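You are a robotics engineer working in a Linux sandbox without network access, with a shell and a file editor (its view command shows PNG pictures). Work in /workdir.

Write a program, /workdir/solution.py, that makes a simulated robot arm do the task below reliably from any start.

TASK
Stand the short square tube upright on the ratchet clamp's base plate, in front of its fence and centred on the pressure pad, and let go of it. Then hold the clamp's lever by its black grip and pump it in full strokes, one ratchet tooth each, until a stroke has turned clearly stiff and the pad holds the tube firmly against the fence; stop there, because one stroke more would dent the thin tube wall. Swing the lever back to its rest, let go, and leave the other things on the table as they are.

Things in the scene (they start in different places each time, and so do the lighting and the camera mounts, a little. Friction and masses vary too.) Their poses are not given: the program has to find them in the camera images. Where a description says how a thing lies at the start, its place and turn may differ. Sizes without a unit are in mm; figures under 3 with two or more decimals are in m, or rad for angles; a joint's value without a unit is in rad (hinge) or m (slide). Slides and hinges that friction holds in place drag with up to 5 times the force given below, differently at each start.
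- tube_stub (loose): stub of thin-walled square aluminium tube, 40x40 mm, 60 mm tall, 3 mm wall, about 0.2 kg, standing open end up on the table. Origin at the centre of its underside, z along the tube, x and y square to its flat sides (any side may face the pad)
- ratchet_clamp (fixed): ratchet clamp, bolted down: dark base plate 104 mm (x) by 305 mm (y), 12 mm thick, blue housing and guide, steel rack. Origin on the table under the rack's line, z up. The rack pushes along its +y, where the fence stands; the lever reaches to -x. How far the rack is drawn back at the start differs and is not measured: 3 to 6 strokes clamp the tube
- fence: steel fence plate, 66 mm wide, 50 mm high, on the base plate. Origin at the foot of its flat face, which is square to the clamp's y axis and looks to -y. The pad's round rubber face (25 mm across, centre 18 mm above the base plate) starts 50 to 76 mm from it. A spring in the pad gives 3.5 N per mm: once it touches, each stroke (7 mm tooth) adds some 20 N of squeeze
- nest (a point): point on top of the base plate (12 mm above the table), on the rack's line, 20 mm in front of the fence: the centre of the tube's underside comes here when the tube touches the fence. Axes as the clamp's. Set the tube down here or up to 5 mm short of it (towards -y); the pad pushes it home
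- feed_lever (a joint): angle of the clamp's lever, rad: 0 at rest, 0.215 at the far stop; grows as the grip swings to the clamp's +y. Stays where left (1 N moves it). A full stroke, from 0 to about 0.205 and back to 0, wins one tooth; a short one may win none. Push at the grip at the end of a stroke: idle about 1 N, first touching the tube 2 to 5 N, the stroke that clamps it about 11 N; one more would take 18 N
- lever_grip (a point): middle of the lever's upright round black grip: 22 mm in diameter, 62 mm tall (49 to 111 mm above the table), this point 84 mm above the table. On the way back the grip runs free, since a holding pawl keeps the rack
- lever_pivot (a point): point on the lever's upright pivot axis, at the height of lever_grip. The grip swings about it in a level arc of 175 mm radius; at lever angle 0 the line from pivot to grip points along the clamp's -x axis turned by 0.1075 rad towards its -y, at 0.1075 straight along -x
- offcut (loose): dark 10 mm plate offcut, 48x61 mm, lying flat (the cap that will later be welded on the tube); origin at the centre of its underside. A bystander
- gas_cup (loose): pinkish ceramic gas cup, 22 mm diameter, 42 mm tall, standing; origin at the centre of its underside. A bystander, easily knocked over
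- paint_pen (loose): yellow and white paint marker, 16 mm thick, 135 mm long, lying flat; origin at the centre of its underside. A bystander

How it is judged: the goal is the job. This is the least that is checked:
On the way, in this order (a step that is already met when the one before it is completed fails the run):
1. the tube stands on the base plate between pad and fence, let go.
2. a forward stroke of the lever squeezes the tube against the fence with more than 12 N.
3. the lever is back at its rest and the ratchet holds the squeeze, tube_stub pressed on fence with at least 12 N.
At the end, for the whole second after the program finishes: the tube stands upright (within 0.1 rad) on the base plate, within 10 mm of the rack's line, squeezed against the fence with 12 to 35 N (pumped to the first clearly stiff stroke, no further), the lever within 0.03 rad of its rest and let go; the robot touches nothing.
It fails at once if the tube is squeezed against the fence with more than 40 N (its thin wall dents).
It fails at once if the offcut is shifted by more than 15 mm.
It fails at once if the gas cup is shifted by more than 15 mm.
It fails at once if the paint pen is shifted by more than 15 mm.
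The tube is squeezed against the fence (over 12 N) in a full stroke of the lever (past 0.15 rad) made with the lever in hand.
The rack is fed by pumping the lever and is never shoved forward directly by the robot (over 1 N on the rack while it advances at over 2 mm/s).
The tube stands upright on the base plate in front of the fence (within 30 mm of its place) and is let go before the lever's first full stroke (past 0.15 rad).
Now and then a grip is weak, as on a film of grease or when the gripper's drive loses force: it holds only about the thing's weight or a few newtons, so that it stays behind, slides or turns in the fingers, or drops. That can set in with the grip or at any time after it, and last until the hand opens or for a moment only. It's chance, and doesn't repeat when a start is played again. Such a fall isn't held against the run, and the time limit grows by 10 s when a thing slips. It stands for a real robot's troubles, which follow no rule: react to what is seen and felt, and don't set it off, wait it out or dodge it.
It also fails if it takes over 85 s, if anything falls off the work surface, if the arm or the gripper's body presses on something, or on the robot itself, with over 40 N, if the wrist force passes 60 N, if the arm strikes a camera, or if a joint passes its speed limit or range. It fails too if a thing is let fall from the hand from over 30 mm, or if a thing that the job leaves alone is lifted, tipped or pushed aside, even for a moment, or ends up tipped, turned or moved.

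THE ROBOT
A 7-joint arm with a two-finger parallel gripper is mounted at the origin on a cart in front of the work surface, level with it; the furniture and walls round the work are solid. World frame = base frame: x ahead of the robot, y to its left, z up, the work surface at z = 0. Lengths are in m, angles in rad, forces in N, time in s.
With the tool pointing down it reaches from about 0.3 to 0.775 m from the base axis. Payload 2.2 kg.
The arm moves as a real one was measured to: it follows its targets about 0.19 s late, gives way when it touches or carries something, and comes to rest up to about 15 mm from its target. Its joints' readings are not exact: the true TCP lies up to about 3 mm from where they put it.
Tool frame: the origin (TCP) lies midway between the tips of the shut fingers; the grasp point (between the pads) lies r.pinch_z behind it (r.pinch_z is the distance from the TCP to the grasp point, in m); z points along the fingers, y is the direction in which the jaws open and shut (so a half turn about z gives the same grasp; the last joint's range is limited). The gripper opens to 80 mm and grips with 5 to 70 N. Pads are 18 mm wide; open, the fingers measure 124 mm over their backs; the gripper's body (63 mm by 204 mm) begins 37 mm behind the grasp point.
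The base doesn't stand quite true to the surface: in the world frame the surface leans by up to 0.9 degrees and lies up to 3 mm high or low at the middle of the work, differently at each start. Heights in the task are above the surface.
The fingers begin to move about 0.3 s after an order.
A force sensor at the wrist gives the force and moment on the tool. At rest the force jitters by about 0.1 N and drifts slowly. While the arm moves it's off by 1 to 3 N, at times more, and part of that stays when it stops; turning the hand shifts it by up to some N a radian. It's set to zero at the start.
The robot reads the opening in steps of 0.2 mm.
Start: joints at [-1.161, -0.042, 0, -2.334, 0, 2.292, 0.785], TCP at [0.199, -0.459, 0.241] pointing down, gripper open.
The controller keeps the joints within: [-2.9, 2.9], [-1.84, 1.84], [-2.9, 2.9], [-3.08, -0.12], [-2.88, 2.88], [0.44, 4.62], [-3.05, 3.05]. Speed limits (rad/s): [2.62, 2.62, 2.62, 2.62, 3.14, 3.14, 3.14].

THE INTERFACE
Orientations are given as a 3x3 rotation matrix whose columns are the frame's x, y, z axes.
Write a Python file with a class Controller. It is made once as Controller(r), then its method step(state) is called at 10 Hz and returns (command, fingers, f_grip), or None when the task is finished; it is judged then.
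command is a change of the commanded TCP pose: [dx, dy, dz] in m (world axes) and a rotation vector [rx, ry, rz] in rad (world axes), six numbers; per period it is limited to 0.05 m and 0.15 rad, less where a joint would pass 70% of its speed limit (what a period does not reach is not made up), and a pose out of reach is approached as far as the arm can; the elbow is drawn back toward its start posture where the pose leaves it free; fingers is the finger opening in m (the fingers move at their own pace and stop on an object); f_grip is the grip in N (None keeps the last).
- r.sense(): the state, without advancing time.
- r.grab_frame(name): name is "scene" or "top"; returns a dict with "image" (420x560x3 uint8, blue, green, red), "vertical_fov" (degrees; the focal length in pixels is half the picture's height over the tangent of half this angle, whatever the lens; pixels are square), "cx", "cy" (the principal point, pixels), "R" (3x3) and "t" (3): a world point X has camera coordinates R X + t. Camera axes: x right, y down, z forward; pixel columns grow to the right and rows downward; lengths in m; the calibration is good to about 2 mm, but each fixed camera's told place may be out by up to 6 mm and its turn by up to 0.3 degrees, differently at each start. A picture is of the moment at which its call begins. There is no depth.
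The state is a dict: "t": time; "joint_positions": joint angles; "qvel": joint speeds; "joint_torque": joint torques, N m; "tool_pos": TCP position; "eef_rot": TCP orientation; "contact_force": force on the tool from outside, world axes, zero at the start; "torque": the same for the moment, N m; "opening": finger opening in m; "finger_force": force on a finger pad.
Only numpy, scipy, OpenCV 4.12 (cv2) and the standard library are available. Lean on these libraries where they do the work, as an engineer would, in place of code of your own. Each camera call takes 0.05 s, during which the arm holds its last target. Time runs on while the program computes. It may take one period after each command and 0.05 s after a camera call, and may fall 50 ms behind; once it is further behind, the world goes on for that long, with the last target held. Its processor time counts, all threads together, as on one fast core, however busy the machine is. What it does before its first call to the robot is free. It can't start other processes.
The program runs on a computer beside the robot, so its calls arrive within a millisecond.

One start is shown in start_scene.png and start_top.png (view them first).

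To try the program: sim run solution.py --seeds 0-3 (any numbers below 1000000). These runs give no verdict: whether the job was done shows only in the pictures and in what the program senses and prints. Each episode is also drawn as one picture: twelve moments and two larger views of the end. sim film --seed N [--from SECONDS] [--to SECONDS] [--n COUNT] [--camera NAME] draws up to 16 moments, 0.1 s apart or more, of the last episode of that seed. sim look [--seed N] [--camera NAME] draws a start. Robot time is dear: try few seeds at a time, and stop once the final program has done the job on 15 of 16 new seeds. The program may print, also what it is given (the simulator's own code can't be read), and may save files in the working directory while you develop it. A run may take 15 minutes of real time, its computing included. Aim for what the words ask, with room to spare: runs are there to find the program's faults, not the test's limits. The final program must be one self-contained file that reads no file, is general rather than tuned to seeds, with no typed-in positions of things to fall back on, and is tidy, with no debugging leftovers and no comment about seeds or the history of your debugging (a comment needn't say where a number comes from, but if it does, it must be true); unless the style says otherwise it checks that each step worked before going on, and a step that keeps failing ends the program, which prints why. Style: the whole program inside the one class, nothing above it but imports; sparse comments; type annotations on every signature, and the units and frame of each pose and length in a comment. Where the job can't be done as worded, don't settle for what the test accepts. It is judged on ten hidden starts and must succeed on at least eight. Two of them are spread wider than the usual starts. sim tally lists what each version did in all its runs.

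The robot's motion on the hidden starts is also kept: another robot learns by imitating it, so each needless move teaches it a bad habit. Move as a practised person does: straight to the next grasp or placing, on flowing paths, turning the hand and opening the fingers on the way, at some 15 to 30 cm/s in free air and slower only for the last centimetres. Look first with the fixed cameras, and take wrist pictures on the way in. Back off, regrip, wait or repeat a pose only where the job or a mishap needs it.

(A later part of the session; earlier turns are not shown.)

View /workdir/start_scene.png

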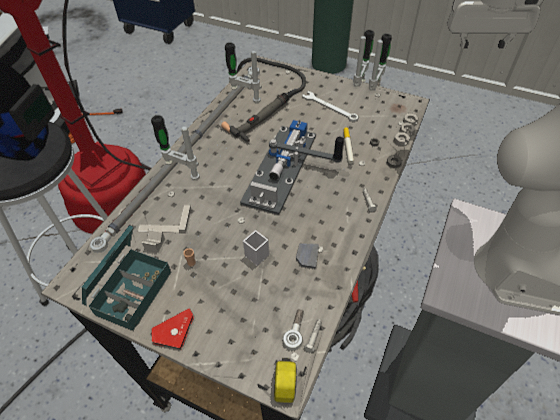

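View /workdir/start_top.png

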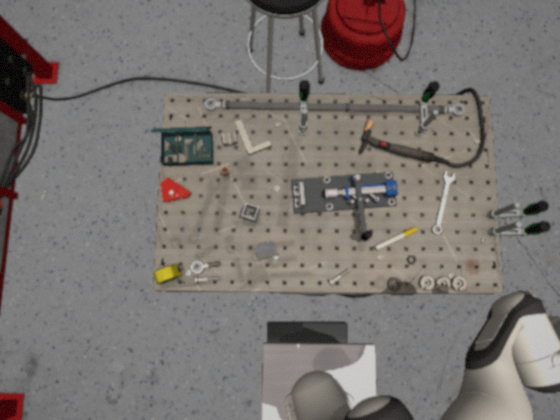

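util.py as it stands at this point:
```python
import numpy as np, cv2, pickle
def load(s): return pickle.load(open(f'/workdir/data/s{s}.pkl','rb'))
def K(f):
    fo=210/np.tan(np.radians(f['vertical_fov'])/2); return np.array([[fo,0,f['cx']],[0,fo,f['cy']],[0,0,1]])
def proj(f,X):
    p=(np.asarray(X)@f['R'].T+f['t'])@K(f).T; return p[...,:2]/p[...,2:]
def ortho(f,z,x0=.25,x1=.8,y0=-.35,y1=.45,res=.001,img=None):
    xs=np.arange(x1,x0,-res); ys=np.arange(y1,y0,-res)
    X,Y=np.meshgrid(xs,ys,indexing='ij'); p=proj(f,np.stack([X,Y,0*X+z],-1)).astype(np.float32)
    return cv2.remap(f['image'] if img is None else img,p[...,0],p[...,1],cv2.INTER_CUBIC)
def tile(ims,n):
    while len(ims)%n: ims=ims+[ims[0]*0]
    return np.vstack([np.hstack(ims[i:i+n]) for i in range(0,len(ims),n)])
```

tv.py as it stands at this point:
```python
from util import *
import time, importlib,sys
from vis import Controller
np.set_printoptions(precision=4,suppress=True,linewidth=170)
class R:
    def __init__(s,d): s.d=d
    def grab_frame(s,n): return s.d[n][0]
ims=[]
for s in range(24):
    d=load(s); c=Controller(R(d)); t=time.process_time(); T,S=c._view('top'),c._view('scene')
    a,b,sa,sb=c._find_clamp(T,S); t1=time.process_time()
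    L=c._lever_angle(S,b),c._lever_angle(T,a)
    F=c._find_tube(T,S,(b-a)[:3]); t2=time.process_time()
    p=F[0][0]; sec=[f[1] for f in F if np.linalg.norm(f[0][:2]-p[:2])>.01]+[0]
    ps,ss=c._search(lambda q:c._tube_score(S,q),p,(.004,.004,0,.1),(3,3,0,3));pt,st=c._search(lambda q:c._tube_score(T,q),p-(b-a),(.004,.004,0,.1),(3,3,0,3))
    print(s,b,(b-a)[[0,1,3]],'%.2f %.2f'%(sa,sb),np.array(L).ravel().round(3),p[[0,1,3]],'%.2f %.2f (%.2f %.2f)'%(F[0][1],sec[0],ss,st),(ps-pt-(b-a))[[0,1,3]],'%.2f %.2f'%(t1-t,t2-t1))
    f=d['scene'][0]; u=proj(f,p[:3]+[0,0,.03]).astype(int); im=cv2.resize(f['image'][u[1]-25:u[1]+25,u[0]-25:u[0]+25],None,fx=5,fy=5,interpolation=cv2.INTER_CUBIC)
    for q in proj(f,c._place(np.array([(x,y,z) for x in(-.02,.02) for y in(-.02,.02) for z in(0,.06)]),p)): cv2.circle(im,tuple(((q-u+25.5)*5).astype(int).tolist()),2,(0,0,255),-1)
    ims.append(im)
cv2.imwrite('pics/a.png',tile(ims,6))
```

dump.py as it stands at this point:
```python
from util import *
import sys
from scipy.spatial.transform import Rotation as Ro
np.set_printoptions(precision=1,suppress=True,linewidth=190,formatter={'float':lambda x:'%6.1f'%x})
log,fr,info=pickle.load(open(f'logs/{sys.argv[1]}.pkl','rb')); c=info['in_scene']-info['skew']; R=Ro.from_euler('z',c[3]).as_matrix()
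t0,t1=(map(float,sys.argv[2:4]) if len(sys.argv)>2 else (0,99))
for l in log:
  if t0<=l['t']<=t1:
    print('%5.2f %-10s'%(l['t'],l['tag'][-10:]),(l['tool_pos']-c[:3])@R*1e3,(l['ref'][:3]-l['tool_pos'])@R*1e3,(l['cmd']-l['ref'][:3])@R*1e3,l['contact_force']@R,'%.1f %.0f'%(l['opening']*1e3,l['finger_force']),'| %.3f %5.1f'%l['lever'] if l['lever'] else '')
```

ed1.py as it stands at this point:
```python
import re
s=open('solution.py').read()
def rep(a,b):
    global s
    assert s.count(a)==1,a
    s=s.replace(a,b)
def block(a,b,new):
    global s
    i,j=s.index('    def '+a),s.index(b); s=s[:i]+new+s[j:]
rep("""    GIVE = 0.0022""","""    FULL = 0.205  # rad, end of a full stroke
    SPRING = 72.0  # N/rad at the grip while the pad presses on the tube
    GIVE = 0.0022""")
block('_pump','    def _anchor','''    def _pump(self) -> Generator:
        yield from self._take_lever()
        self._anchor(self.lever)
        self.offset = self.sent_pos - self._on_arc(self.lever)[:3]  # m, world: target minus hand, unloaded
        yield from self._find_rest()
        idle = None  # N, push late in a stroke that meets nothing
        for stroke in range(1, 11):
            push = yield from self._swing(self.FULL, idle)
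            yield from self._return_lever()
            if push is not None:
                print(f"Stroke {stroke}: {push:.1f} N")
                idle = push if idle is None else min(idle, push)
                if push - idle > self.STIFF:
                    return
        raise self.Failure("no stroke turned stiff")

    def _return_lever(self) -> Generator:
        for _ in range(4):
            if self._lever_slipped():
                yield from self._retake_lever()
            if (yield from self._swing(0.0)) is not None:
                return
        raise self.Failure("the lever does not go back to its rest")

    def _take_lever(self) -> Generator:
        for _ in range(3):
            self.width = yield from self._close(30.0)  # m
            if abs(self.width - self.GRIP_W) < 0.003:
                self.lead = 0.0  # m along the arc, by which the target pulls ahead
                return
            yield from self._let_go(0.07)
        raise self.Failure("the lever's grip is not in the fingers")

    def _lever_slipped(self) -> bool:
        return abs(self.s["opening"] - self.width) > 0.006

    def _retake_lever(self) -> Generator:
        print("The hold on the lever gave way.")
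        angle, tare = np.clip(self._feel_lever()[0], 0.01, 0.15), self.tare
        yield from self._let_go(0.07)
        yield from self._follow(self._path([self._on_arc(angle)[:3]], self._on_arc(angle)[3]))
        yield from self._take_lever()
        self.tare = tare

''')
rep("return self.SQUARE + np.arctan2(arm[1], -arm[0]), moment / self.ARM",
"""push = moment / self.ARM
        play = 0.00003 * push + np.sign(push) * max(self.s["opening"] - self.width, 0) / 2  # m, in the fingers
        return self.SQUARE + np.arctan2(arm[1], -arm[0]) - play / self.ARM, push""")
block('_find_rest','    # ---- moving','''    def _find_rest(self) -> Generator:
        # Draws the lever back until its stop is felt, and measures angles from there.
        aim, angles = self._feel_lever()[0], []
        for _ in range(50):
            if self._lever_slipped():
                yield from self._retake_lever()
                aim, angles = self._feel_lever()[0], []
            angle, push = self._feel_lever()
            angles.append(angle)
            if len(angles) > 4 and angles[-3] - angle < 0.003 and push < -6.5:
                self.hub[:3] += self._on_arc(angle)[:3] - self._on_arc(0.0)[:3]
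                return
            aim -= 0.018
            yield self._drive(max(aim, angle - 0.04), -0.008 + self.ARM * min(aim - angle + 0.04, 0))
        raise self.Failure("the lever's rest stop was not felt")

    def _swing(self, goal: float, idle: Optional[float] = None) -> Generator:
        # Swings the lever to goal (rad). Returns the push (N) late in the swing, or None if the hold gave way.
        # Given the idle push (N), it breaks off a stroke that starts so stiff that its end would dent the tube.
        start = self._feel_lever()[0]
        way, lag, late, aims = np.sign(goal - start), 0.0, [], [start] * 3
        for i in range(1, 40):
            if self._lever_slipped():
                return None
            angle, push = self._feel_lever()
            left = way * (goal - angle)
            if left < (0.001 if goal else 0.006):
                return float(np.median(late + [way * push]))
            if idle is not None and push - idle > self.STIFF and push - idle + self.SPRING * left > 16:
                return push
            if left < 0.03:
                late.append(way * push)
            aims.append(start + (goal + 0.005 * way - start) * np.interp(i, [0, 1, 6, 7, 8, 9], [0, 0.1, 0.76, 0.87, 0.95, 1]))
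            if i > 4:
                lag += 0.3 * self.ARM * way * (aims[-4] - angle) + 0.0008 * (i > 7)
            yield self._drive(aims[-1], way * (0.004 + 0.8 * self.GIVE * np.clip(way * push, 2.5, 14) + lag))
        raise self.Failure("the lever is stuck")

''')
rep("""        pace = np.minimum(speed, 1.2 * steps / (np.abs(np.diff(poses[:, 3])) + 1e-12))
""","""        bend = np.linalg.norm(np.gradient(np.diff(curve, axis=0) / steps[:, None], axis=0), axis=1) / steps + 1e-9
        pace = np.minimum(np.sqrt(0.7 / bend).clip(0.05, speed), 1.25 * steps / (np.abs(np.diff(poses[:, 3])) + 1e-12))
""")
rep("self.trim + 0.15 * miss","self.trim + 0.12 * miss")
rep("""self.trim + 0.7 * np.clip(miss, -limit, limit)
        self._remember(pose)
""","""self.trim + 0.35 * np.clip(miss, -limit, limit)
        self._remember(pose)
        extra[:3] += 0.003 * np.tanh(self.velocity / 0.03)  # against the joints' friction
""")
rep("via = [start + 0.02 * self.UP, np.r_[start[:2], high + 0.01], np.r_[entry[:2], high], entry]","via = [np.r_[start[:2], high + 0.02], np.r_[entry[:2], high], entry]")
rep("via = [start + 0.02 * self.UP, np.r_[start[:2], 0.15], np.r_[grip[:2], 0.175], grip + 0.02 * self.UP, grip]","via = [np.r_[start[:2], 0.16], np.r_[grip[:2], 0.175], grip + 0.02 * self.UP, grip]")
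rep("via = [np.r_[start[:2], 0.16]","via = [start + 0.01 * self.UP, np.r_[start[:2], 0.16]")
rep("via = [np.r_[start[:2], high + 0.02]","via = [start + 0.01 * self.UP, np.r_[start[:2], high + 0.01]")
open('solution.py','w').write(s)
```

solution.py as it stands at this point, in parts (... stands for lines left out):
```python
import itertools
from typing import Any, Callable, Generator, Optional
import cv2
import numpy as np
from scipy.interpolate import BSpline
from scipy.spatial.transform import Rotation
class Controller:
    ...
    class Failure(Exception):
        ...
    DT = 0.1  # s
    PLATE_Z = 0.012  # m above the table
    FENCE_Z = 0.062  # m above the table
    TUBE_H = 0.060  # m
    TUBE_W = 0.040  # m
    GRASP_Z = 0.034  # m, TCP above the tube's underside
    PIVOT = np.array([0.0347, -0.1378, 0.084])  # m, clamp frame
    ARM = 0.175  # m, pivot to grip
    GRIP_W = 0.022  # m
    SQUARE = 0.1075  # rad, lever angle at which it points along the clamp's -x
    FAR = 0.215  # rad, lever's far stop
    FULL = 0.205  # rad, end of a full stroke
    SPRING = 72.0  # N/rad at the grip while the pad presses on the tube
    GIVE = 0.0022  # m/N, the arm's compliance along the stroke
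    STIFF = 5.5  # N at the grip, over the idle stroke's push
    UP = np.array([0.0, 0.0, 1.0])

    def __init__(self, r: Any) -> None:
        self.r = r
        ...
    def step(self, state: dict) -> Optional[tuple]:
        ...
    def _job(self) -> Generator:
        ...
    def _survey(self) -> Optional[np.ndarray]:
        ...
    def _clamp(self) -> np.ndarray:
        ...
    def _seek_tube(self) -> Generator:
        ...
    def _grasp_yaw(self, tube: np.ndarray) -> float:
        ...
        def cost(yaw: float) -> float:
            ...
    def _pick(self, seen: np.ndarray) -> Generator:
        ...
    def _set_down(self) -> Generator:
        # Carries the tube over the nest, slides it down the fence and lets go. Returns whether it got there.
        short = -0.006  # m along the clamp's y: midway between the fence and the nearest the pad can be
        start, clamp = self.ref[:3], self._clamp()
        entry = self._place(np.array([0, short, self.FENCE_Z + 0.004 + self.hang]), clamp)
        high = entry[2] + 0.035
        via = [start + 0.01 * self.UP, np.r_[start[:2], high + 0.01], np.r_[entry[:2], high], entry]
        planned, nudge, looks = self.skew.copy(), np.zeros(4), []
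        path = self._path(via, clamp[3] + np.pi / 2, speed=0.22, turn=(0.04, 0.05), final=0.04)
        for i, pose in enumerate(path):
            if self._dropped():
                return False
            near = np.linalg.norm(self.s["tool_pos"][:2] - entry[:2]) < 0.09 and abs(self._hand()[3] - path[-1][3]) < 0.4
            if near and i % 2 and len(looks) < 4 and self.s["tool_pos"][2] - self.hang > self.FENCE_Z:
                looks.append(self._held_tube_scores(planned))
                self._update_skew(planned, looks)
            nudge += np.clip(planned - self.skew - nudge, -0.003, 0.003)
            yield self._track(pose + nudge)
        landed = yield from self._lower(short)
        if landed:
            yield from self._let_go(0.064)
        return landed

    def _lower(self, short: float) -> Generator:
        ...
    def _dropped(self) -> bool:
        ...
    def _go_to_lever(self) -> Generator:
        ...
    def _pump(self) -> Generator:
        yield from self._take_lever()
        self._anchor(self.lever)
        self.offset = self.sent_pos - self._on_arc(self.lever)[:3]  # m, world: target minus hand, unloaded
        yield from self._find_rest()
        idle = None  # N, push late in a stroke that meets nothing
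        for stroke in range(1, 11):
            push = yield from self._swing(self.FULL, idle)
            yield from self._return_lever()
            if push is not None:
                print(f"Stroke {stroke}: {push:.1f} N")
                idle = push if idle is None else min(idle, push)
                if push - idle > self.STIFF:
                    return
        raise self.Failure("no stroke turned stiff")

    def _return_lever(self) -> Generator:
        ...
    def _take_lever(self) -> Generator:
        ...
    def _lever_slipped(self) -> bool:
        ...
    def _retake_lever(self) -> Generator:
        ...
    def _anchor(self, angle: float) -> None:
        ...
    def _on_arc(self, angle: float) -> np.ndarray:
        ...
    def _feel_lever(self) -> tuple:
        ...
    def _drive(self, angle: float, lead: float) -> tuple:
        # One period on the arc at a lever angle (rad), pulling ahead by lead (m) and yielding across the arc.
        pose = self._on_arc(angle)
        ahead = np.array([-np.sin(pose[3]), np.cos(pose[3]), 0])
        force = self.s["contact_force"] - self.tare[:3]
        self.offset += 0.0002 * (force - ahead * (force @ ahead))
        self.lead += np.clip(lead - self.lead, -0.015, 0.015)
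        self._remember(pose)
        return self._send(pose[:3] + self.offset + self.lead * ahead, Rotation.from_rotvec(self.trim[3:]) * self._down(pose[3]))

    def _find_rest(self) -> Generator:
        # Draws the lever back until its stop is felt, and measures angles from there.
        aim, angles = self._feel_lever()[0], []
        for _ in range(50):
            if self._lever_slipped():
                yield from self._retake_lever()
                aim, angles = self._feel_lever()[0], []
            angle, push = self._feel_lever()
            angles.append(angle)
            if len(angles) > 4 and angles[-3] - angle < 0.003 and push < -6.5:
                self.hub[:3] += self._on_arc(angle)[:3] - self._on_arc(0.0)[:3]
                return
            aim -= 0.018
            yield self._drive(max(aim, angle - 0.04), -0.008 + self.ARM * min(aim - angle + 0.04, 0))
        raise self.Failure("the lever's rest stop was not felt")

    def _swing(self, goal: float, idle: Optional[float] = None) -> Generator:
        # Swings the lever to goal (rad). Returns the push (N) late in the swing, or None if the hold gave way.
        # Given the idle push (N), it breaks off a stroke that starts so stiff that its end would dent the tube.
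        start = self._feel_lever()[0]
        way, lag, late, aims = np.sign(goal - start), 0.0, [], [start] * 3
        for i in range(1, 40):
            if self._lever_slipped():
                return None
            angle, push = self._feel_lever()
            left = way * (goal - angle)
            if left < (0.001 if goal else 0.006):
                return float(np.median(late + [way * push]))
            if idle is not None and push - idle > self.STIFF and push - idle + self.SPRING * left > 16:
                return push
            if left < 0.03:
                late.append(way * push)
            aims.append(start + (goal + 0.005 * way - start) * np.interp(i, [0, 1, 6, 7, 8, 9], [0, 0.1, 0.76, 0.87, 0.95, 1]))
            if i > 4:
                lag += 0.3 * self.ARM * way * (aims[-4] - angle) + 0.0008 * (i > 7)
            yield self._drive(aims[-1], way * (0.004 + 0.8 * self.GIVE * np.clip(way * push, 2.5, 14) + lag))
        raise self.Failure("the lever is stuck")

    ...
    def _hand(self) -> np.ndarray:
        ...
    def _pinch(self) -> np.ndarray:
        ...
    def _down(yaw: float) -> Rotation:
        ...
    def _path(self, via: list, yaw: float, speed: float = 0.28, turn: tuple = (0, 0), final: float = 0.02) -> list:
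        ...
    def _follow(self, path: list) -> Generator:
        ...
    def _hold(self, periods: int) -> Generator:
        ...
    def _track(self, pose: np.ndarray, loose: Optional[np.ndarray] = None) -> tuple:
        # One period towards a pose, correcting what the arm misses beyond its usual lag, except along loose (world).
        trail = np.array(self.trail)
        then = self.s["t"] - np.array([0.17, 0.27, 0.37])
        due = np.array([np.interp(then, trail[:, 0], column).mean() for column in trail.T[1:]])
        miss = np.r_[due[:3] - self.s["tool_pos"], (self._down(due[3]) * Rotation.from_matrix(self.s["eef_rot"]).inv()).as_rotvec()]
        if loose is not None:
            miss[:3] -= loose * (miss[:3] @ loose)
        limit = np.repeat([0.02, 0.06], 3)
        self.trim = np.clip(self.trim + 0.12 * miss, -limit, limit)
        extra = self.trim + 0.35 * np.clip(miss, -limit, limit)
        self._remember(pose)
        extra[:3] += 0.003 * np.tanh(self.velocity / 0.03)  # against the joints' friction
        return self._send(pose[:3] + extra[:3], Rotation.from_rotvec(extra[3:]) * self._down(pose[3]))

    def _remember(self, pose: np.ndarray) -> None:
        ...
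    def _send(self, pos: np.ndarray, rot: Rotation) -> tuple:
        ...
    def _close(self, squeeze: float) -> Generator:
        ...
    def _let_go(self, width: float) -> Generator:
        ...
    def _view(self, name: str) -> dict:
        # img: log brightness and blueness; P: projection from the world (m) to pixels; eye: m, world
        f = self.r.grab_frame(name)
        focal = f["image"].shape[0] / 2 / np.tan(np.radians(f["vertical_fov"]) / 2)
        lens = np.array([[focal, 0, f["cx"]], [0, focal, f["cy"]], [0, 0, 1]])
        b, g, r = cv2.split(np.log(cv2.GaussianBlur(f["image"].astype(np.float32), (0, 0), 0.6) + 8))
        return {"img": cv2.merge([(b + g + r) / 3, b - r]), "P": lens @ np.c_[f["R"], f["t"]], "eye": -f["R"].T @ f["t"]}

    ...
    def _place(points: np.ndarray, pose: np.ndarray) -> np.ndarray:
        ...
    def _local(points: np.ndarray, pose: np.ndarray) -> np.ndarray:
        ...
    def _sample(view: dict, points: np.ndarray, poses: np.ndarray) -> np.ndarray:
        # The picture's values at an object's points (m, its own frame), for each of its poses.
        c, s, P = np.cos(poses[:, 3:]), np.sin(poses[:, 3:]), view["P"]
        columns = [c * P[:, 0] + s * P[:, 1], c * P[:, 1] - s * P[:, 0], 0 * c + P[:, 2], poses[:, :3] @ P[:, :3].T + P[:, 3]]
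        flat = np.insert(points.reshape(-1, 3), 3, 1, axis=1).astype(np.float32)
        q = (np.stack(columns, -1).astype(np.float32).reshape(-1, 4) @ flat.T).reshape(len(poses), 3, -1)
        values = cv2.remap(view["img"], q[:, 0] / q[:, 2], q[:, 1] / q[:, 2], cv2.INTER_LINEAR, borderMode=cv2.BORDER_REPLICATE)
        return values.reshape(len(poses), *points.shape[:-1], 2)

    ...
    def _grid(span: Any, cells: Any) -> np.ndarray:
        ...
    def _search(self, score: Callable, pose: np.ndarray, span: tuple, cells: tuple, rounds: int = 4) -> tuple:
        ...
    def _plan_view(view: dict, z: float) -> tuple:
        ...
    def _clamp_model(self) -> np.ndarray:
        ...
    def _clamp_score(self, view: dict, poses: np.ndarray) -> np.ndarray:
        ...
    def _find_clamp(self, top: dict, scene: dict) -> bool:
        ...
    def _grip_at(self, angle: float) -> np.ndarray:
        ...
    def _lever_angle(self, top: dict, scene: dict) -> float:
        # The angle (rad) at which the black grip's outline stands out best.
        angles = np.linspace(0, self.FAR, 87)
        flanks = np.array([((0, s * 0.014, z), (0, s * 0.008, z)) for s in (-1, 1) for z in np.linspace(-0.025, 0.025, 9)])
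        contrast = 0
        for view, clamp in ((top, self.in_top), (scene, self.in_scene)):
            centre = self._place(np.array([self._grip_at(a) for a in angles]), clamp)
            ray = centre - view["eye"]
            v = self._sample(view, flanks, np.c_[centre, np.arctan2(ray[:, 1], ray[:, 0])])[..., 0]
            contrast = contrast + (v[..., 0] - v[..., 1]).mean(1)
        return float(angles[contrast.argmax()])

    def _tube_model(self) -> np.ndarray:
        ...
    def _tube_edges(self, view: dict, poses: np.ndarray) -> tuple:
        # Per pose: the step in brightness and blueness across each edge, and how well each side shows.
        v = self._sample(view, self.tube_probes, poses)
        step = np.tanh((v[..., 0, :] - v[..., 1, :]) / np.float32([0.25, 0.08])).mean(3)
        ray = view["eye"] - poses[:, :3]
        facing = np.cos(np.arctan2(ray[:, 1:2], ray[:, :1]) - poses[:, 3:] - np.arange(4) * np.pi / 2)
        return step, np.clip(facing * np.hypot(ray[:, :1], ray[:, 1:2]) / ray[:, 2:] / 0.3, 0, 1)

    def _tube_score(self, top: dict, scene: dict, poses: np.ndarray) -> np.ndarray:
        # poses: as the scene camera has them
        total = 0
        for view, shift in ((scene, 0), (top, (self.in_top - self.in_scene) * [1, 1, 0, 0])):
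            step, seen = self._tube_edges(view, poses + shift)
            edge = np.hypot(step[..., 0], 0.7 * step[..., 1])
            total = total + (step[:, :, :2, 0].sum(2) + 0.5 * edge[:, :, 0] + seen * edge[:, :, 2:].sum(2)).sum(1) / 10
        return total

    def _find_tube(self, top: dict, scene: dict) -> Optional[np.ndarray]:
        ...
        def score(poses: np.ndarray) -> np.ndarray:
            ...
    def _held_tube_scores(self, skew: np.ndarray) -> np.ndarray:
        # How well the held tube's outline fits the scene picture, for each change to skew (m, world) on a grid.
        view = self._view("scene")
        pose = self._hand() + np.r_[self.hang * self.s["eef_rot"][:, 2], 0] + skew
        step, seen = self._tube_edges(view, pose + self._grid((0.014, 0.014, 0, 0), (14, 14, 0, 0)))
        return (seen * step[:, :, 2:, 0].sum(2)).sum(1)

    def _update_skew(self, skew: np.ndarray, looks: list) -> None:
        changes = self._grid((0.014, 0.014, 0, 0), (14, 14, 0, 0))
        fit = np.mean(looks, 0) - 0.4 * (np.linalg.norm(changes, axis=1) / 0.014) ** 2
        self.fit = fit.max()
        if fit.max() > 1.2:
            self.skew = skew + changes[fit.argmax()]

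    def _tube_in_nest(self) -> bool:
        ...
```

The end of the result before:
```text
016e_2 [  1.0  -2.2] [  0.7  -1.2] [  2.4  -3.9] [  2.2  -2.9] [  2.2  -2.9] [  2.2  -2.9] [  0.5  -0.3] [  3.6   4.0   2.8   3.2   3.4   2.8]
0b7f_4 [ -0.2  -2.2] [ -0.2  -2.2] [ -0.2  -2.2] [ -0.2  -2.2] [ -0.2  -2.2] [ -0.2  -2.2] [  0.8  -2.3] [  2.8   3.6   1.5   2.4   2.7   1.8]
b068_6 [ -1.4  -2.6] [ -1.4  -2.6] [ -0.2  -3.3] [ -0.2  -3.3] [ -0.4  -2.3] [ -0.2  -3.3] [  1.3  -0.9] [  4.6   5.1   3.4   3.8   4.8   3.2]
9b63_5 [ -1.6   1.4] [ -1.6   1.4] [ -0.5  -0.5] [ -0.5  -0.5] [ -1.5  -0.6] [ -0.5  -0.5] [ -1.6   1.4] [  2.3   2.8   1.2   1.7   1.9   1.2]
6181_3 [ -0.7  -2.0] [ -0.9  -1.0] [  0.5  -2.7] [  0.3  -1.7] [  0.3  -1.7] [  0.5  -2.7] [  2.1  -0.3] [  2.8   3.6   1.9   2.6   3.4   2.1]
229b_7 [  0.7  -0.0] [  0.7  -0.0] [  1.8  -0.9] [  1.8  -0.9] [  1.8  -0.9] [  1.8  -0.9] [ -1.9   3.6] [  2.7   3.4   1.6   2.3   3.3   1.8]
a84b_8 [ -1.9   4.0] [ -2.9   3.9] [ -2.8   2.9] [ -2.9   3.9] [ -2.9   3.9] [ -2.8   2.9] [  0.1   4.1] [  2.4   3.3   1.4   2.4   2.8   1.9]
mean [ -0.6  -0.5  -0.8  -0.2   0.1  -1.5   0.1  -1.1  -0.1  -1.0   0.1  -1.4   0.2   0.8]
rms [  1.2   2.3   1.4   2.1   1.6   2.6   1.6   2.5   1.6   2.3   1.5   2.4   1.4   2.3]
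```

```bash
cd /workdir; cat > edlib.py <<'E'
s=open('solution.py').read()
def rep(a,b):
    global s
    assert s.count(a)==1,a
    s=s.replace(a,b)
def block(a,b,new):
    global s
    i=s.index('    def '+a); j=s.index(b,i); s=s[:i]+new+s[j:]
def save(): open('solution.py','w').write(s)
E
cat > ed2.py <<'E'
from edlib import *
rep("SPRING = 72.0","SPRING = 86.0")
rep("FULL = 0.205  # rad, end of a full stroke","FULL = 0.205  # rad, end of a full stroke")
rep("""        idle = None  # N, push late in a stroke that meets nothing
        for stroke in range(1, 11):
            push = yield from self._swing(self.FULL, idle)
""","""        idle, push = None, None  # N, late in a stroke that meets nothing and in the last stroke
        for stroke in range(1, 11):
            in_doubt = idle is not None and (push is None or push - idle > self.STIFF - 1.5)
            push = yield from self._swing(self.FULL, idle if in_doubt else None)
""")
rep("push < -6.5","push < -8.5")
rep("if left < (0.001 if goal else 0.006):","if left < 0.006:")
rep("(goal + 0.005 * way - start)","(goal + 0.003 * way - start)")
rep("if left < 0.03:","if left < 0.035:")
rep("np.clip(lead - self.lead, -0.015, 0.015)","np.clip(np.clip(lead, -0.05, 0.05) - self.lead, -0.015, 0.015)")
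rep("self._let_go(0.064)","self._let_go(0.076)")
rep("self.trim + 0.12 * miss","self.trim + 0.15 * miss")
rep("# img: log brightness and blueness;","# img: log brightness, blueness and greenness;")
rep("cv2.merge([(b + g + r) / 3, b - r])","cv2.merge([(b + g + r) / 3, b - r, g - (b + r) / 2])")
rep("*points.shape[:-1], 2)","*points.shape[:-1], 3)")
rep("""        flanks = np.array([((0, s * 0.014, z), (0, s * 0.008, z)) for s in (-1, 1) for z in np.linspace(-0.025, 0.025, 9)])
""","""        flanks = [(0, s, z) for s in (-1, 1) for z in np.linspace(-0.02, 0.02, 4)]
        cap = [(np.cos(a), np.sin(a), 0.027) for a in np.linspace(-1.5, 1.5, 11)]
        outline = np.array(flanks + cap)[:, None] * [(0.014, 0.014, 1), (0.008, 0.008, 1)]  # m: just outside, just inside
""")
rep("self._sample(view, flanks,","self._sample(view, outline,")
rep("""        # Per pose: the step in brightness and blueness across each edge, and how well each side shows.
        v = self._sample(view, self.tube_probes, poses)
        step = np.tanh((v[..., 0, :] - v[..., 1, :]) / np.float32([0.25, 0.08])).mean(3)
""","""        # Per pose: the step in colour across each edge, saturating at 1, and how well each side shows.
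        v = self._sample(view, self.tube_probes, poses)
        step = (v[..., 0, :] - v[..., 1, :]) / np.float32([0.22, 0.1, 0.06])
        size = np.linalg.norm(step, axis=-1, keepdims=True) + 1e-6
        step = (step * np.tanh(size) / size).mean(3)
""")
rep("edge = np.hypot(step[..., 0], 0.7 * step[..., 1])","edge = np.linalg.norm(step, axis=-1)")
rep("(seen * step[:, :, 2:, 0].sum(2)).sum(1)","(seen * np.linalg.norm(step[:, :, 2:], axis=-1).sum(2)).sum(1)")
rep("fit.max() > 1.2","fit.max() > 1.7")
save()
E
python3 ed2.py
cat > tv.py <<'E'
from util import *
import time,glob
from solution import Controller
np.set_printoptions(precision=3,suppress=True,linewidth=170)
class R:
    def __init__(s,d): s.d=d
    def grab_frame(s,n): return s.d[n][0]
    def sense(s): return s.d['state']
for s in range(24):
    d=load(s); c=Controller(R(d)); t=time.process_time(); p=c._survey(); t=time.process_time()-t; q=c.quality
    ok=c._tube_in_nest()
    print(s,p,'q %.2f lever %.3f t %.2f null %.2f'%(q,c.lever,t,c.placed[3]),ok, '' if p is None else 'yaw %.2f'%(c._grasp_yaw(p-c.skew)-c.in_scene[3]-np.pi/2), '' if p is None else np.linalg.norm((c.bystanders-p[:3])[:,:2],axis=1).min().round(3))
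E
OPENBLAS_NUM_THREADS=1 python3 tv.py
cat > inj.txt <<'E'
Logged=Controller
class Controller(Logged):
    n=0;k=0
    def step(s,st):
        out=super().step(st)
        if out is None: return None
        tag=s.log[-1]['tag']
        if tag=='set_down': s.n+=1
        if s.n>=WHEN and s.k<3 and tag.startswith('set_down'):
            s.k+=1; return out[0],.0425,out[2]
        return out
E
for w in "6 2" "7 11" "8 16"; do set -- $w; (cat solution.py wrap.txt; echo "WHEN=$2"; cat inj.txt) > dev_inj.py; sim run dev_inj.py --seeds $1; done
```

```text
0 [0.454 0.223 0.    0.051] q 1.51 lever 0.075 t 0.19 null 0.53 False yaw 0.30 0.155
1 [0.475 0.38  0.    0.239] q 1.68 lever 0.070 t 0.14 null 0.56 False yaw 0.15 0.087
2 [0.37  0.215 0.    0.533] q 1.55 lever 0.105 t 0.15 null 0.71 False yaw -0.82 0.192
3 [0.486 0.332 0.    0.897] q 1.75 lever 0.055 t 0.16 null 0.61 False yaw -0.63 0.093
4 [0.525 0.361 0.    1.038] q 1.66 lever 0.100 t 0.15 null 0.65 False yaw -0.39 0.048
5 [0.433 0.204 0.    1.122] q 1.58 lever 0.068 t 0.16 null 0.56 False yaw -0.23 0.194
6 [0.491 0.313 0.    0.235] q 1.71 lever 0.020 t 0.16 null 0.57 False yaw 0.35 0.103
7 [0.471 0.301 0.    1.158] q 1.74 lever 0.055 t 0.15 null 0.60 False yaw -0.44 0.106
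8 [0.471 0.316 0.    0.439] q 1.69 lever 0.077 t 0.14 null 0.66 False yaw -0.96 0.099
9 [0.487 0.42  0.    1.346] q 1.83 lever 0.122 t 0.15 null 0.60 False yaw -1.82 0.06
10 [ 0.488  0.217  0.    -0.031] q 1.64 lever 0.040 t 0.15 null 0.53 False yaw 0.17 0.129
11 [0.499 0.404 0.    0.303] q 1.85 lever 0.077 t 0.16 null 0.70 False yaw -1.03 0.049
12 [0.516 0.189 0.    0.09 ] q 1.61 lever 0.110 t 0.17 null 0.52 False yaw 0.27 0.128
13 [0.536 0.224 0.    0.38 ] q 1.66 lever 0.113 t 0.16 null 0.58 False yaw -1.03 0.105
14 [ 0.433  0.354  0.    -0.11 ] q 1.80 lever 0.085 t 0.15 null 0.55 False yaw -0.17 0.085
15 [ 0.482  0.198  0.    -0.024] q 1.74 lever 0.065 t 0.15 null 0.56 False yaw -1.36 0.169
16 [0.446 0.222 0.    0.911] q 1.67 lever 0.068 t 0.16 null 0.57 False yaw -0.54 0.17
17 [0.449 0.297 0.    1.158] q 1.76 lever 0.080 t 0.16 null 0.65 False yaw -0.29 0.118
18 [0.523 0.299 0.    0.982] q 1.83 lever 0.083 t 0.16 null 0.47 False yaw -0.37 0.09
19 [0.55  0.269 0.    0.849] q 1.78 lever 0.090 t 0.14 null 0.54 False yaw -0.50 0.069
20 None q 0.89 lever 0.072 t 0.15 null 0.68 False  
21 [0.458 0.242 0.    1.121] q 1.66 lever 0.055 t 0.15 null 0.53 False yaw -0.23 0.163
22 [0.454 0.396 0.    1.011] q 1.53 lever 0.030 t 0.14 null 0.65 False yaw -0.54 0.094
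23 [0.499 0.374 0.    0.241] q 1.93 lever 0.070 t 0.15 null 0.69 False yaw -1.12 0.059
seed 6: ran (35.73 s, 0.38 s of it while the program computed)
  peaks (forces smoothed over 0.04 s; joint_speed as a share of its limit): {'wrist_N': 15.25, 'joint_speed': 0.36}
  printed:
    The tube slipped out of the fingers.
    The tube slipped out of the fingers.
    Stroke 1: 4.5 N
    Stroke 2: 3.5 N
    Stroke 3: 4.5 N
    Stroke 4: 6.2 N
    Stroke 5: 14.5 N
    LOG b94e_9 dskew [ 4. -2.] placed [  0.3   0.    3.6 172.9] q 1.26 fit 2.95
seed 6 drawn, picture: /workdir/pics/film_34_6.png
1 run
seed 7: ran (17.88 s, 0.93 s of it while the program computed)
  peaks (forces smoothed over 0.04 s; joint_speed as a share of its limit): {'wrist_N': 2.66, 'joint_speed': 0.46}
  printed:
    The tube slipped out of the fingers.
    Stopped: no upright tube is to be seen
    LOG d9fa_10
seed 7 drawn, picture: /workdir/pics/film_35_7.png
1 run
seed 8: ran (18.27 s, 0.92 s of it while the program computed)
  peaks (forces smoothed over 0.04 s; joint_speed as a share of its limit): {'wrist_N': 2.95, 'joint_speed': 0.29}
  printed:
    The tube slipped out of the fingers.
    Stopped: no upright tube is to be seen
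    LOG ca72_11
seed 8 drawn, picture: /workdir/pics/film_36_8.png
1 run
```

View /workdir/pics/film_35_7.png

View /workdir/pics/film_36_8.png

```bash
cd /workdir; python3 dump.py b94e_9 5 14
```

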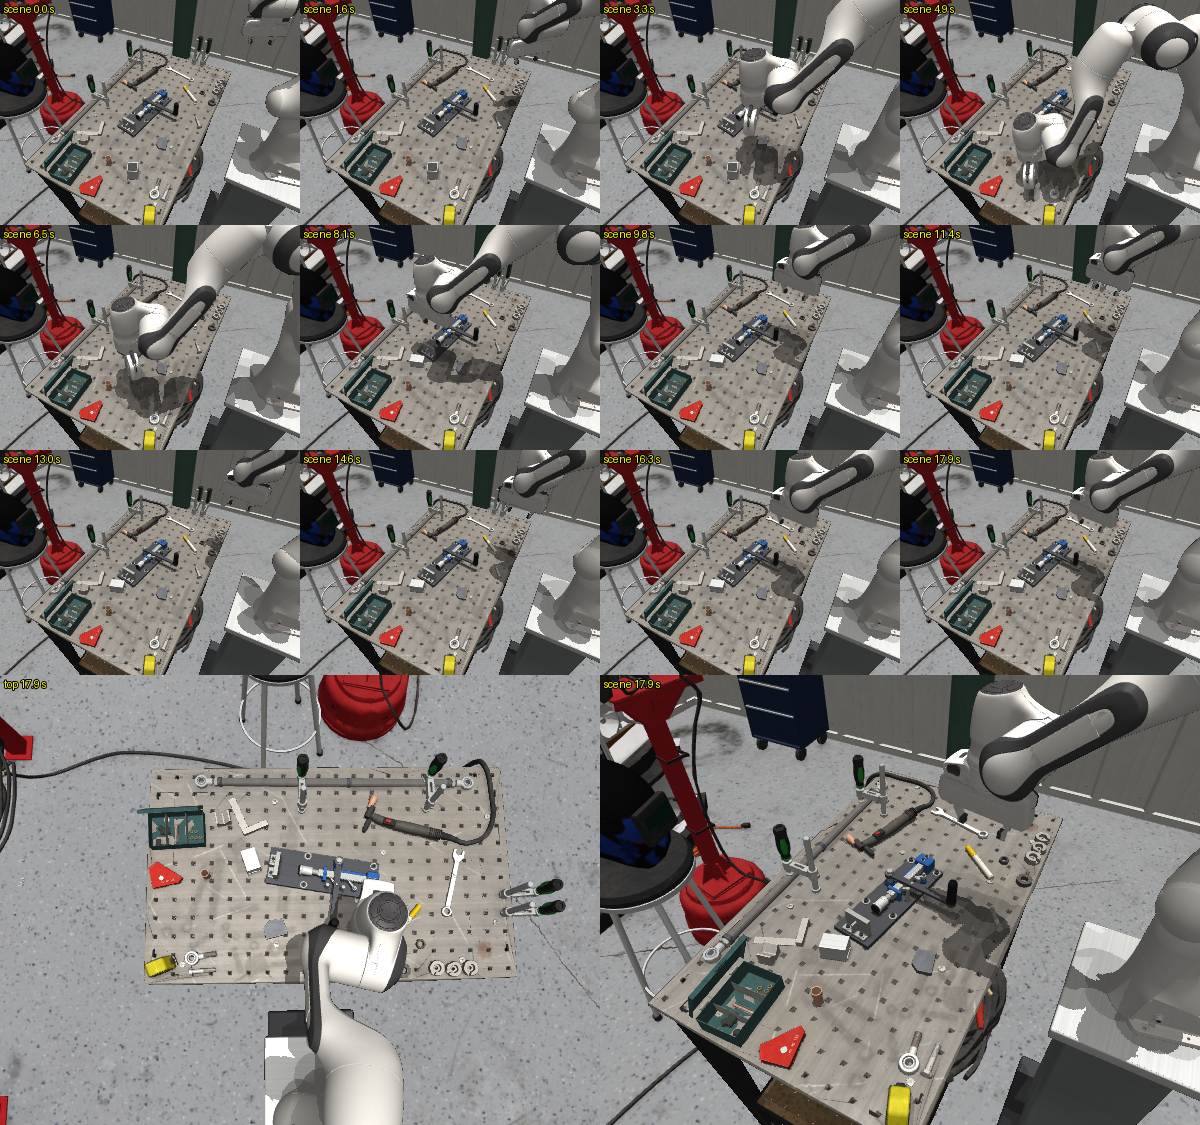

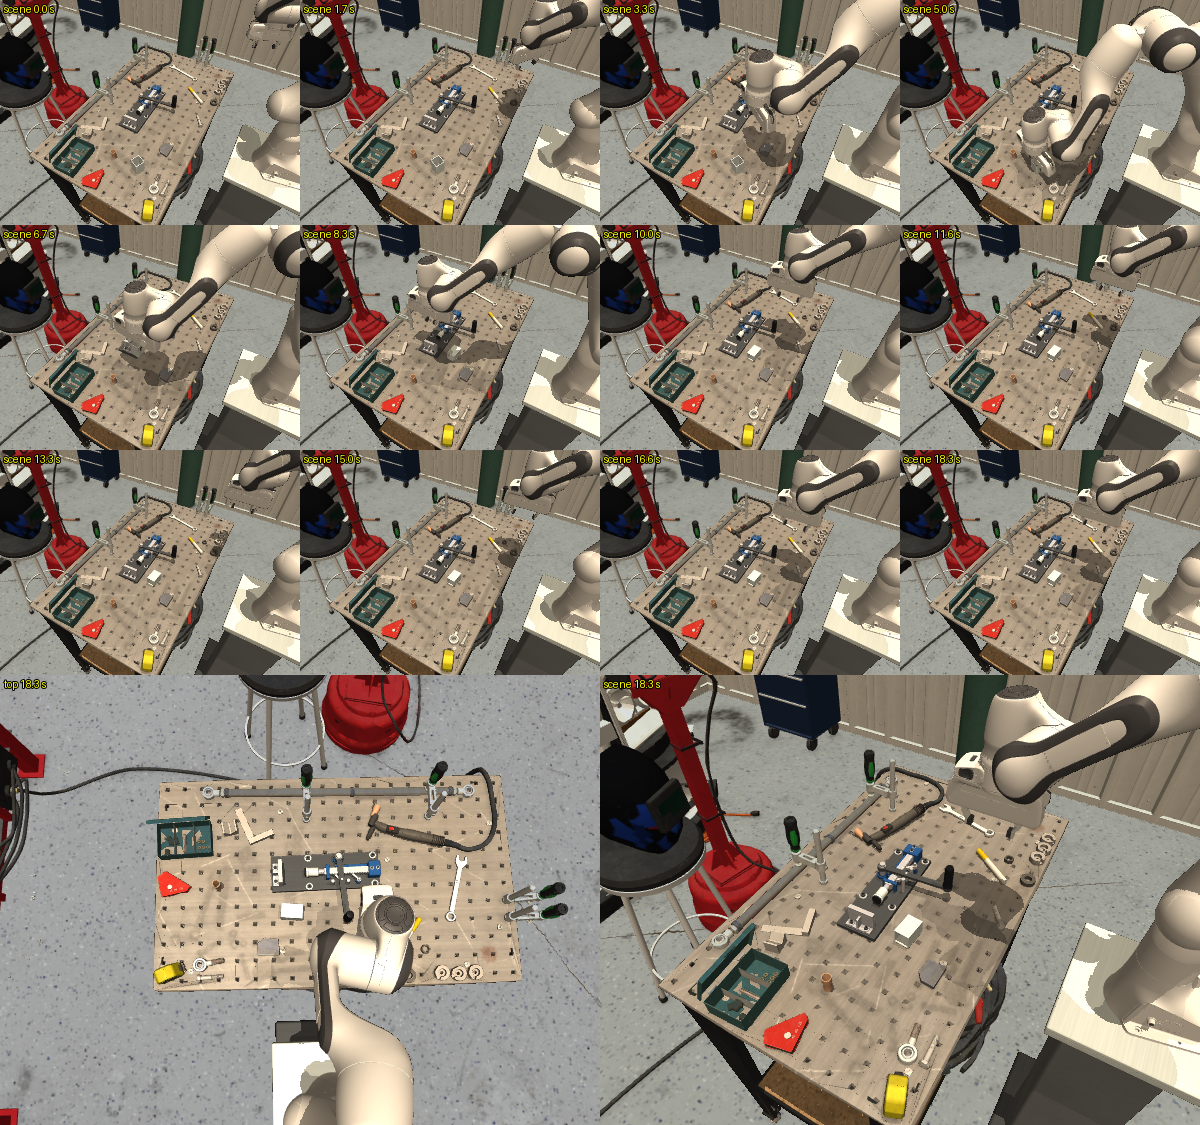

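```text
 5.04 pick/close [-110.4  104.5   33.7] [  -3.1   -0.3    0.3] [   4.8    6.2   -0.0] [  -2.4   -4.8   -0.1] 73.9 0 
 5.14 pick/close [-110.4  104.5   33.5] [  -3.2   -0.3    0.5] [   4.3    6.2    0.1] [  -2.5   -5.1   -0.3] 64.3 0 
 5.24 pick/close [-110.6  104.8   33.3] [  -2.9   -0.6    0.7] [   3.9    6.0    0.3] [  -2.6   -5.5   -0.1] 54.4 0 
 5.34 pick/close [-111.1  105.3   33.1] [  -2.4   -1.1    0.9] [   3.7    5.6    0.5] [  -3.0   -5.3    0.2] 44.4 0 
 5.44 set_down   [-111.4  105.7   32.9] [  -2.1   -1.5    7.1] [   3.5    5.3    3.6] [  -2.7   -5.4    3.3] 39.9 40 
 5.54 set_down   [-111.3  105.7   33.0] [  -2.2   -1.5   17.8] [   3.2    5.1    4.1] [  -2.5   -5.3    1.3] 39.9 40 
 5.64 set_down   [-111.3  105.8   33.2] [  -2.2   -1.6   32.9] [   2.8    4.8    5.8] [  -2.6   -4.8   -2.3] 39.9 40 
 5.74 set_down   [-110.6  107.0   35.9] [  -3.0   -2.8   49.6] [   2.1    4.0    8.7] [  -3.1   -4.9   -2.5] 39.9 40 
 5.84 set_down   [-107.8  109.3   44.2] [  -5.1   -5.7   59.1] [   0.9    1.8   11.9] [  -2.6   -5.1   -3.5] 39.9 40 
 5.94 set_down   [-104.7  110.8   60.1] [  -4.1  -11.1   57.8] [   0.8   -1.6   13.8] [  -2.5   -3.7   -0.6] 42.1 0 
 6.04 set_down   [-102.3  111.1   82.8] [   1.7  -19.1   45.8] [  -1.0   -3.3   13.0] [  -1.8   -4.6   -0.5] 42.6 0 
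 6.14 set_down   [-100.2  108.6  107.2] [  12.5  -28.8   28.8] [  -2.4   -4.2   10.1] [  -2.2   -3.5    0.8] 42.6 0 
 6.24 set_down   [ -96.7  101.4  127.6] [  24.1  -36.0   11.5] [  -2.9   -4.4    5.8] [  -2.9   -3.3    2.9] 36.3 0 
 6.34 seek_tube  [ -90.5   90.1  140.6] [  28.9  -35.1    1.7] [  -2.5   -4.0    3.1] [  -3.7   -3.4    1.4] 26.9 0 
 6.44 seek_tube  [ -81.2   75.9  145.5] [  28.1  -29.0    1.8] [  -1.8   -3.2    2.6] [  -2.8   -3.6    1.2] 16.8 0 
 6.54 seek_tube  [ -71.2   60.1  145.1] [  23.2  -18.0    9.8] [  -1.0   -1.2    3.7] [  -2.7   -5.3   -0.1] 6.9 0 
 6.64 pick       [ -62.6   46.4  145.5] [  17.9   -6.9   16.3] [  -0.4    1.6    4.9] [  -3.4   -6.1   -1.2] 0.9 0 
 6.90 pick       [ -48.7   36.3  154.8] [   3.7    5.6   12.7] [  -3.3    5.6    6.3] [  -2.5   -5.1    0.3] 22.4 0 
 7.00 pick       [ -47.3   37.2  157.5] [  -2.4   13.0   14.1] [  -5.7    6.2    6.6] [  -3.5   -4.7   -0.1] 32.5 0 
 7.10 pick       [ -45.4   39.0  161.5] [ -12.6   23.8   12.0] [  -6.7    6.3    6.0] [  -2.9   -5.0    0.2] 42.3 0 
 7.20 pick       [ -46.2   44.1  166.1] [ -23.0   35.1    7.6] [  -7.5    6.4    4.6] [  -1.4   -5.7   -0.2] 52.4 0 
 7.30 pick       [ -51.6   53.9  169.8] [ -28.0   40.6   -0.2] [  -7.8    6.5    1.9] [  -1.8   -5.0    2.0] 62.3 0 
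 7.40 pick       [ -61.0   68.3  171.9] [ -26.5   37.7  -11.4] [  -7.6    6.1    1.4] [  -1.6   -4.3    1.7] 72.4 0 
 7.50 pick       [ -72.9   85.3  171.8] [ -19.9   28.4  -26.0] [  -6.5    4.9    0.7] [  -2.2   -5.4   -0.7] 78.8 0 
 7.60 pick       [ -85.7  100.6  169.4] [  -9.8   17.0  -44.2] [  -3.8    3.5   -1.2] [  -3.3   -4.8    0.4] 80.0 0 
 7.70 pick       [ -96.6  110.9  162.2] [   0.8    7.2  -56.9] [   0.7    0.9   -3.7] [  -2.9   -3.3    2.0] 80.0 0 
 7.80 pick       [-102.2  116.8  148.5] [   6.4    1.2  -60.7] [   2.8    0.2   -6.0] [  -3.3   -4.2    1.4] 80.0 0 
 7.90 pick       [-102.9  118.6  128.2] [   7.1   -0.5  -55.6] [   3.4    0.5   -6.7] [  -2.9   -4.8    1.4] 80.0 0 
 8.00 pick       [-100.8  116.7  104.7] [   5.0    1.3  -44.6] [   3.2    1.7   -5.6] [  -1.6   -5.0   -0.7] 80.0 0 
 8.10 pick       [ -99.4  113.5   82.0] [   3.6    4.5  -32.1] [   3.2    3.5   -3.2] [  -2.8   -6.3   -0.8] 80.0 0 
 8.20 pick       [ -99.3  111.6   63.8] [   3.4    6.5  -21.7] [   3.7    5.2   -1.0] [  -2.5   -5.5   -0.6] 80.0 0 
 8.30 pick       [ -99.4  112.0   51.6] [   3.6    6.0  -14.8] [   4.3    6.0    0.2] [  -2.8   -5.4   -1.5] 80.0 0 
 8.40 pick       [ -99.3  114.2   44.5] [   3.5    3.9  -10.5] [   4.8    5.8    0.5] [  -2.5   -4.5   -0.5] 80.0 0 
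 8.50 pick/close [ -98.9  116.5   40.6] [   3.1    1.5   -6.6] [   5.1    5.2    1.8] [  -2.7   -4.4   -0.2] 80.0 0 
 8.60 pick/close [ -98.2  117.9   38.1] [   2.4    0.2   -4.1] [   5.2    4.7    0.9] [  -2.8   -4.4    0.2] 80.0 0 
 8.70 pick/close [ -97.5  118.1   36.8] [   1.7   -0.0   -2.8] [   5.2    4.7    0.3] [  -2.4   -4.4    0.4] 80.0 0 
 8.80 pick/close [ -96.6  117.6   36.7] [   0.8    0.4   -2.7] [   5.0    4.9   -0.3] [  -2.5   -4.5    0.1] 80.0 0 
 8.90 pick/close [ -96.0  117.2   36.8] [   0.2    0.9   -2.8] [   4.8    5.2   -0.8] [  -2.6   -5.1    0.3] 73.9 0 
 9.00 pick/close [ -95.6  117.0   36.7] [  -0.2    1.1   -2.7] [   4.7    5.4   -1.1] [  -2.4   -4.4    0.3] 64.3 0 
 9.10 pick/close [ -95.7  117.1   36.3] [  -0.1    1.0   -2.3] [   4.7    5.5   -1.4] [  -2.3   -4.7    0.2] 54.4 0 
 9.20 pick/close [ -95.9  117.3   35.8] [   0.1    0.7   -1.8] [   4.8    5.5   -1.5] [  -3.1   -5.5   -0.0] 44.4 0 
 9.30 set_down   [ -96.1  117.5   35.6] [   0.3    0.5    4.4] [   4.9    5.6    1.2] [  -2.8   -5.6    1.2] 39.9 40 
 9.40 set_down   [ -96.0  117.6   35.7] [   0.2    0.5   15.1] [   4.9    5.6    1.4] [  -2.6   -5.7    0.8] 39.9 40 
 9.50 set_down   [ -95.7  117.8   36.0] [  -0.1    0.2   30.2] [   4.7    5.5    2.6] [  -2.3   -5.7   -1.6] 39.9 14 
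 9.60 set_down   [ -94.2  119.0   37.7] [  -1.6   -0.9   48.0] [   4.0    5.0    5.6] [  -2.3   -5.0   -1.9] 39.9 13 
 9.70 set_down   [ -91.6  120.9   44.1] [  -3.8   -3.4   60.0] [   2.8    3.4    9.5] [  -2.4   -4.9   -2.9] 39.9 13 
 9.80 set_down   [ -89.2  122.4   57.6] [  -2.9   -9.0   61.6] [   3.1    0.3   12.6] [  -1.8   -4.7   -1.5] 39.9 13 
 9.90 seek_tube  [ -86.9  122.9   78.8] [  -2.1  -13.5   56.6] [   1.1   -0.9   13.2] [  -2.9   -2.7   -0.3] 23.5 0 
10.00 seek_tube  [ -83.9  121.1  104.1] [  -3.2  -13.9   46.0] [  -1.6   -1.3   11.0] [  -3.0   -4.2   -0.6] 4.9 0 
10.10 seek_tube  [ -80.8  116.7  128.0] [  -5.7  -10.4   34.7] [  -4.5   -0.4    7.7] [  -2.3   -4.3    1.7] 0.7 0 
10.20 seek_tube  [ -79.4  112.5  147.1] [  -7.3   -5.9   25.7] [  -6.4    0.6    5.1] [  -1.7   -5.5    0.8] 0.4 0 
10.45 seek_tube  [ -83.2  108.2  168.9] [  -4.3   -0.7   11.6] [  -5.3    1.5    6.5] [  -2.7   -4.5    0.4] 21.1 0 
10.55 seek_tube  [ -84.4  107.4  169.8] [  -4.0    0.2   15.9] [  -5.4    0.9    8.3] [  -2.2   -4.3   -0.1] 31.1 0 
10.65 seek_tube  [ -85.3  106.8  172.4] [  -4.8   -5.7   17.7] [  -6.3   -1.9    9.7] [  -2.5   -5.5   -0.4] 41.2 0 
10.75 seek_tube  [ -86.2  106.4  178.1] [  -6.3  -17.5   15.9] [  -7.0   -2.0   10.0] [  -2.9   -5.6   -0.8] 51.1 0 
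11.02 seek_tube  [ -89.4  103.9  194.9] [  -6.1  -32.5    2.8] [  -7.4   -5.7    6.8] [  -3.1   -4.2    0.6] 77.3 0 
11.12 seek_tube  [ -91.0  100.0  196.4] [  -8.2  -51.1    4.8] [  -7.5   -7.8    6.4] [  -2.3   -3.5    0.7] 79.7 0 
11.22 seek_tube  [ -92.9   88.6  196.4] [ -10.5  -66.3    8.1] [  -7.7   -8.8    7.0] [  -1.6   -3.4    0.8] 80.0 0 
11.32 pick       [ -94.5   68.4  196.9] [ -10.7  -57.8    8.9] [  -7.9   -8.5    7.1] [  -3.0   -3.7   -0.4] 80.0 0 
11.58 pick       [-100.5   12.4  207.1] [  -6.2  -11.1   -0.4] [  -8.6   -3.6    5.0] [  -1.6   -6.7    0.7] 80.0 0 
11.68 pick       [-104.9    6.9  209.6] [  -2.8  -12.3   -2.7] [  -6.9   -2.4    3.0] [  -1.7   -4.8    0.5] 80.0 0 
11.78 pick       [-108.8    2.8  209.9] [   1.7   -7.0   -5.2] [  -3.6    1.8    0.5] [  -2.2   -4.6    0.9] 80.0 0 
11.88 pick       [-111.3   -1.5  208.4] [   6.0    6.8   -6.6] [  -1.1    3.4    0.4] [  -3.2   -5.2    0.7] 80.0 0 
11.98 pick       [-111.5   -4.1  206.3] [   8.9   23.8   -8.2] [   0.0    3.6    0.5] [  -2.9   -5.5    0.1] 80.0 0 
12.08 pick       [-110.7   -2.9  205.1] [  11.5   41.8  -11.5] [   0.9    5.0   -0.2] [  -3.1   -5.4    0.6] 80.0 0 
12.18 pick       [-109.7    2.5  203.6] [  14.6   59.9  -16.8] [   2.1    7.9   -1.5] [  -2.4   -5.6    0.1] 80.0 0 
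12.28 pick       [-107.5   14.8  201.5] [  16.7   71.0  -25.3] [   3.3   11.0   -3.0] [  -2.5   -6.8   -0.1] 80.0 0 
12.38 pick       [-104.2   34.7  198.0] [  16.7   69.7  -35.8] [   4.3   12.8   -4.9] [  -1.9   -6.1    0.9] 80.0 0 
12.48 pick       [-100.6   60.2  191.2] [  15.2   56.5  -46.0] [   5.0   12.9   -6.7] [  -2.1   -3.9    0.9] 80.0 0 
12.58 pick       [ -97.3   86.1  179.5] [  13.0   36.9  -54.2] [   5.4   11.4   -7.9] [  -1.9   -5.2    0.7] 80.0 0 
12.68 pick       [ -94.1  107.1  162.3] [  10.0   16.6  -57.0] [   5.2    7.3   -8.0] [  -3.9   -4.2    1.0] 80.0 0 
12.78 pick       [ -91.0  120.3  140.9] [   6.9    3.5  -53.1] [   5.5    5.1   -7.0] [  -3.3   -4.0    1.5] 80.0 0 
12.88 pick       [ -88.6  125.3  117.3] [   4.5   -1.5  -44.6] [   5.6    4.7   -5.1] [  -3.9   -4.0    0.9] 80.0 0 
12.98 pick       [ -87.5  125.0   95.1] [   3.4   -1.2  -35.1] [   5.8    5.2   -3.0] [  -2.5   -5.2   -1.0] 80.0 0 
13.08 pick       [ -87.0  123.5   77.2] [   2.9    0.3  -27.4] [   6.1    5.8   -1.5] [  -0.9   -5.4   -0.9] 80.0 0 
13.18 pick       [ -86.6  122.7   64.2] [   2.5    1.1  -22.1] [   6.3    6.2   -1.2] [  -2.2   -4.5   -0.6] 80.0 0 
13.28 pick       [ -86.1  122.8   54.9] [   1.9    0.9  -18.1] [   6.4    6.3   -1.5] [  -2.2   -5.8   -0.5] 80.0 0 
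13.38 pick       [ -85.5  123.3   47.7] [   1.3    0.4  -13.7] [   6.4    6.2   -1.6] [  -2.5   -5.0   -0.2] 80.0 0 
13.48 pick/close [ -85.0  123.7   41.7] [   0.8    0.1   -7.7] [   6.3    6.1    0.2] [  -2.8   -4.3    0.0] 80.0 0 
13.58 pick/close [ -84.6  123.8   36.9] [   0.5   -0.1   -2.9] [   6.3    6.0    0.3] [  -2.5   -4.8   -0.2] 80.0 0 
13.68 pick/close [ -84.2  123.8   34.3] [   0.1   -0.1   -0.3] [   6.2    6.0    0.5] [  -2.4   -5.4   -0.2] 80.0 0 
13.78 pick/close [ -83.6  123.9   34.2] [  -0.5   -0.2   -0.2] [   5.9    6.0    0.3] [  -2.5   -5.2    0.5] 80.0 0 
13.88 pick/close [ -83.1  124.4   34.8] [  -1.1   -0.7   -0.8] [   5.5    5.7   -0.1] [  -2.2   -5.2    0.4] 73.9 0 
13.98 pick/close [ -82.9  124.7   35.0] [  -1.2   -1.0   -1.0] [   5.3    5.4   -0.3] [  -2.4   -4.9    0.0] 64.3 0
```

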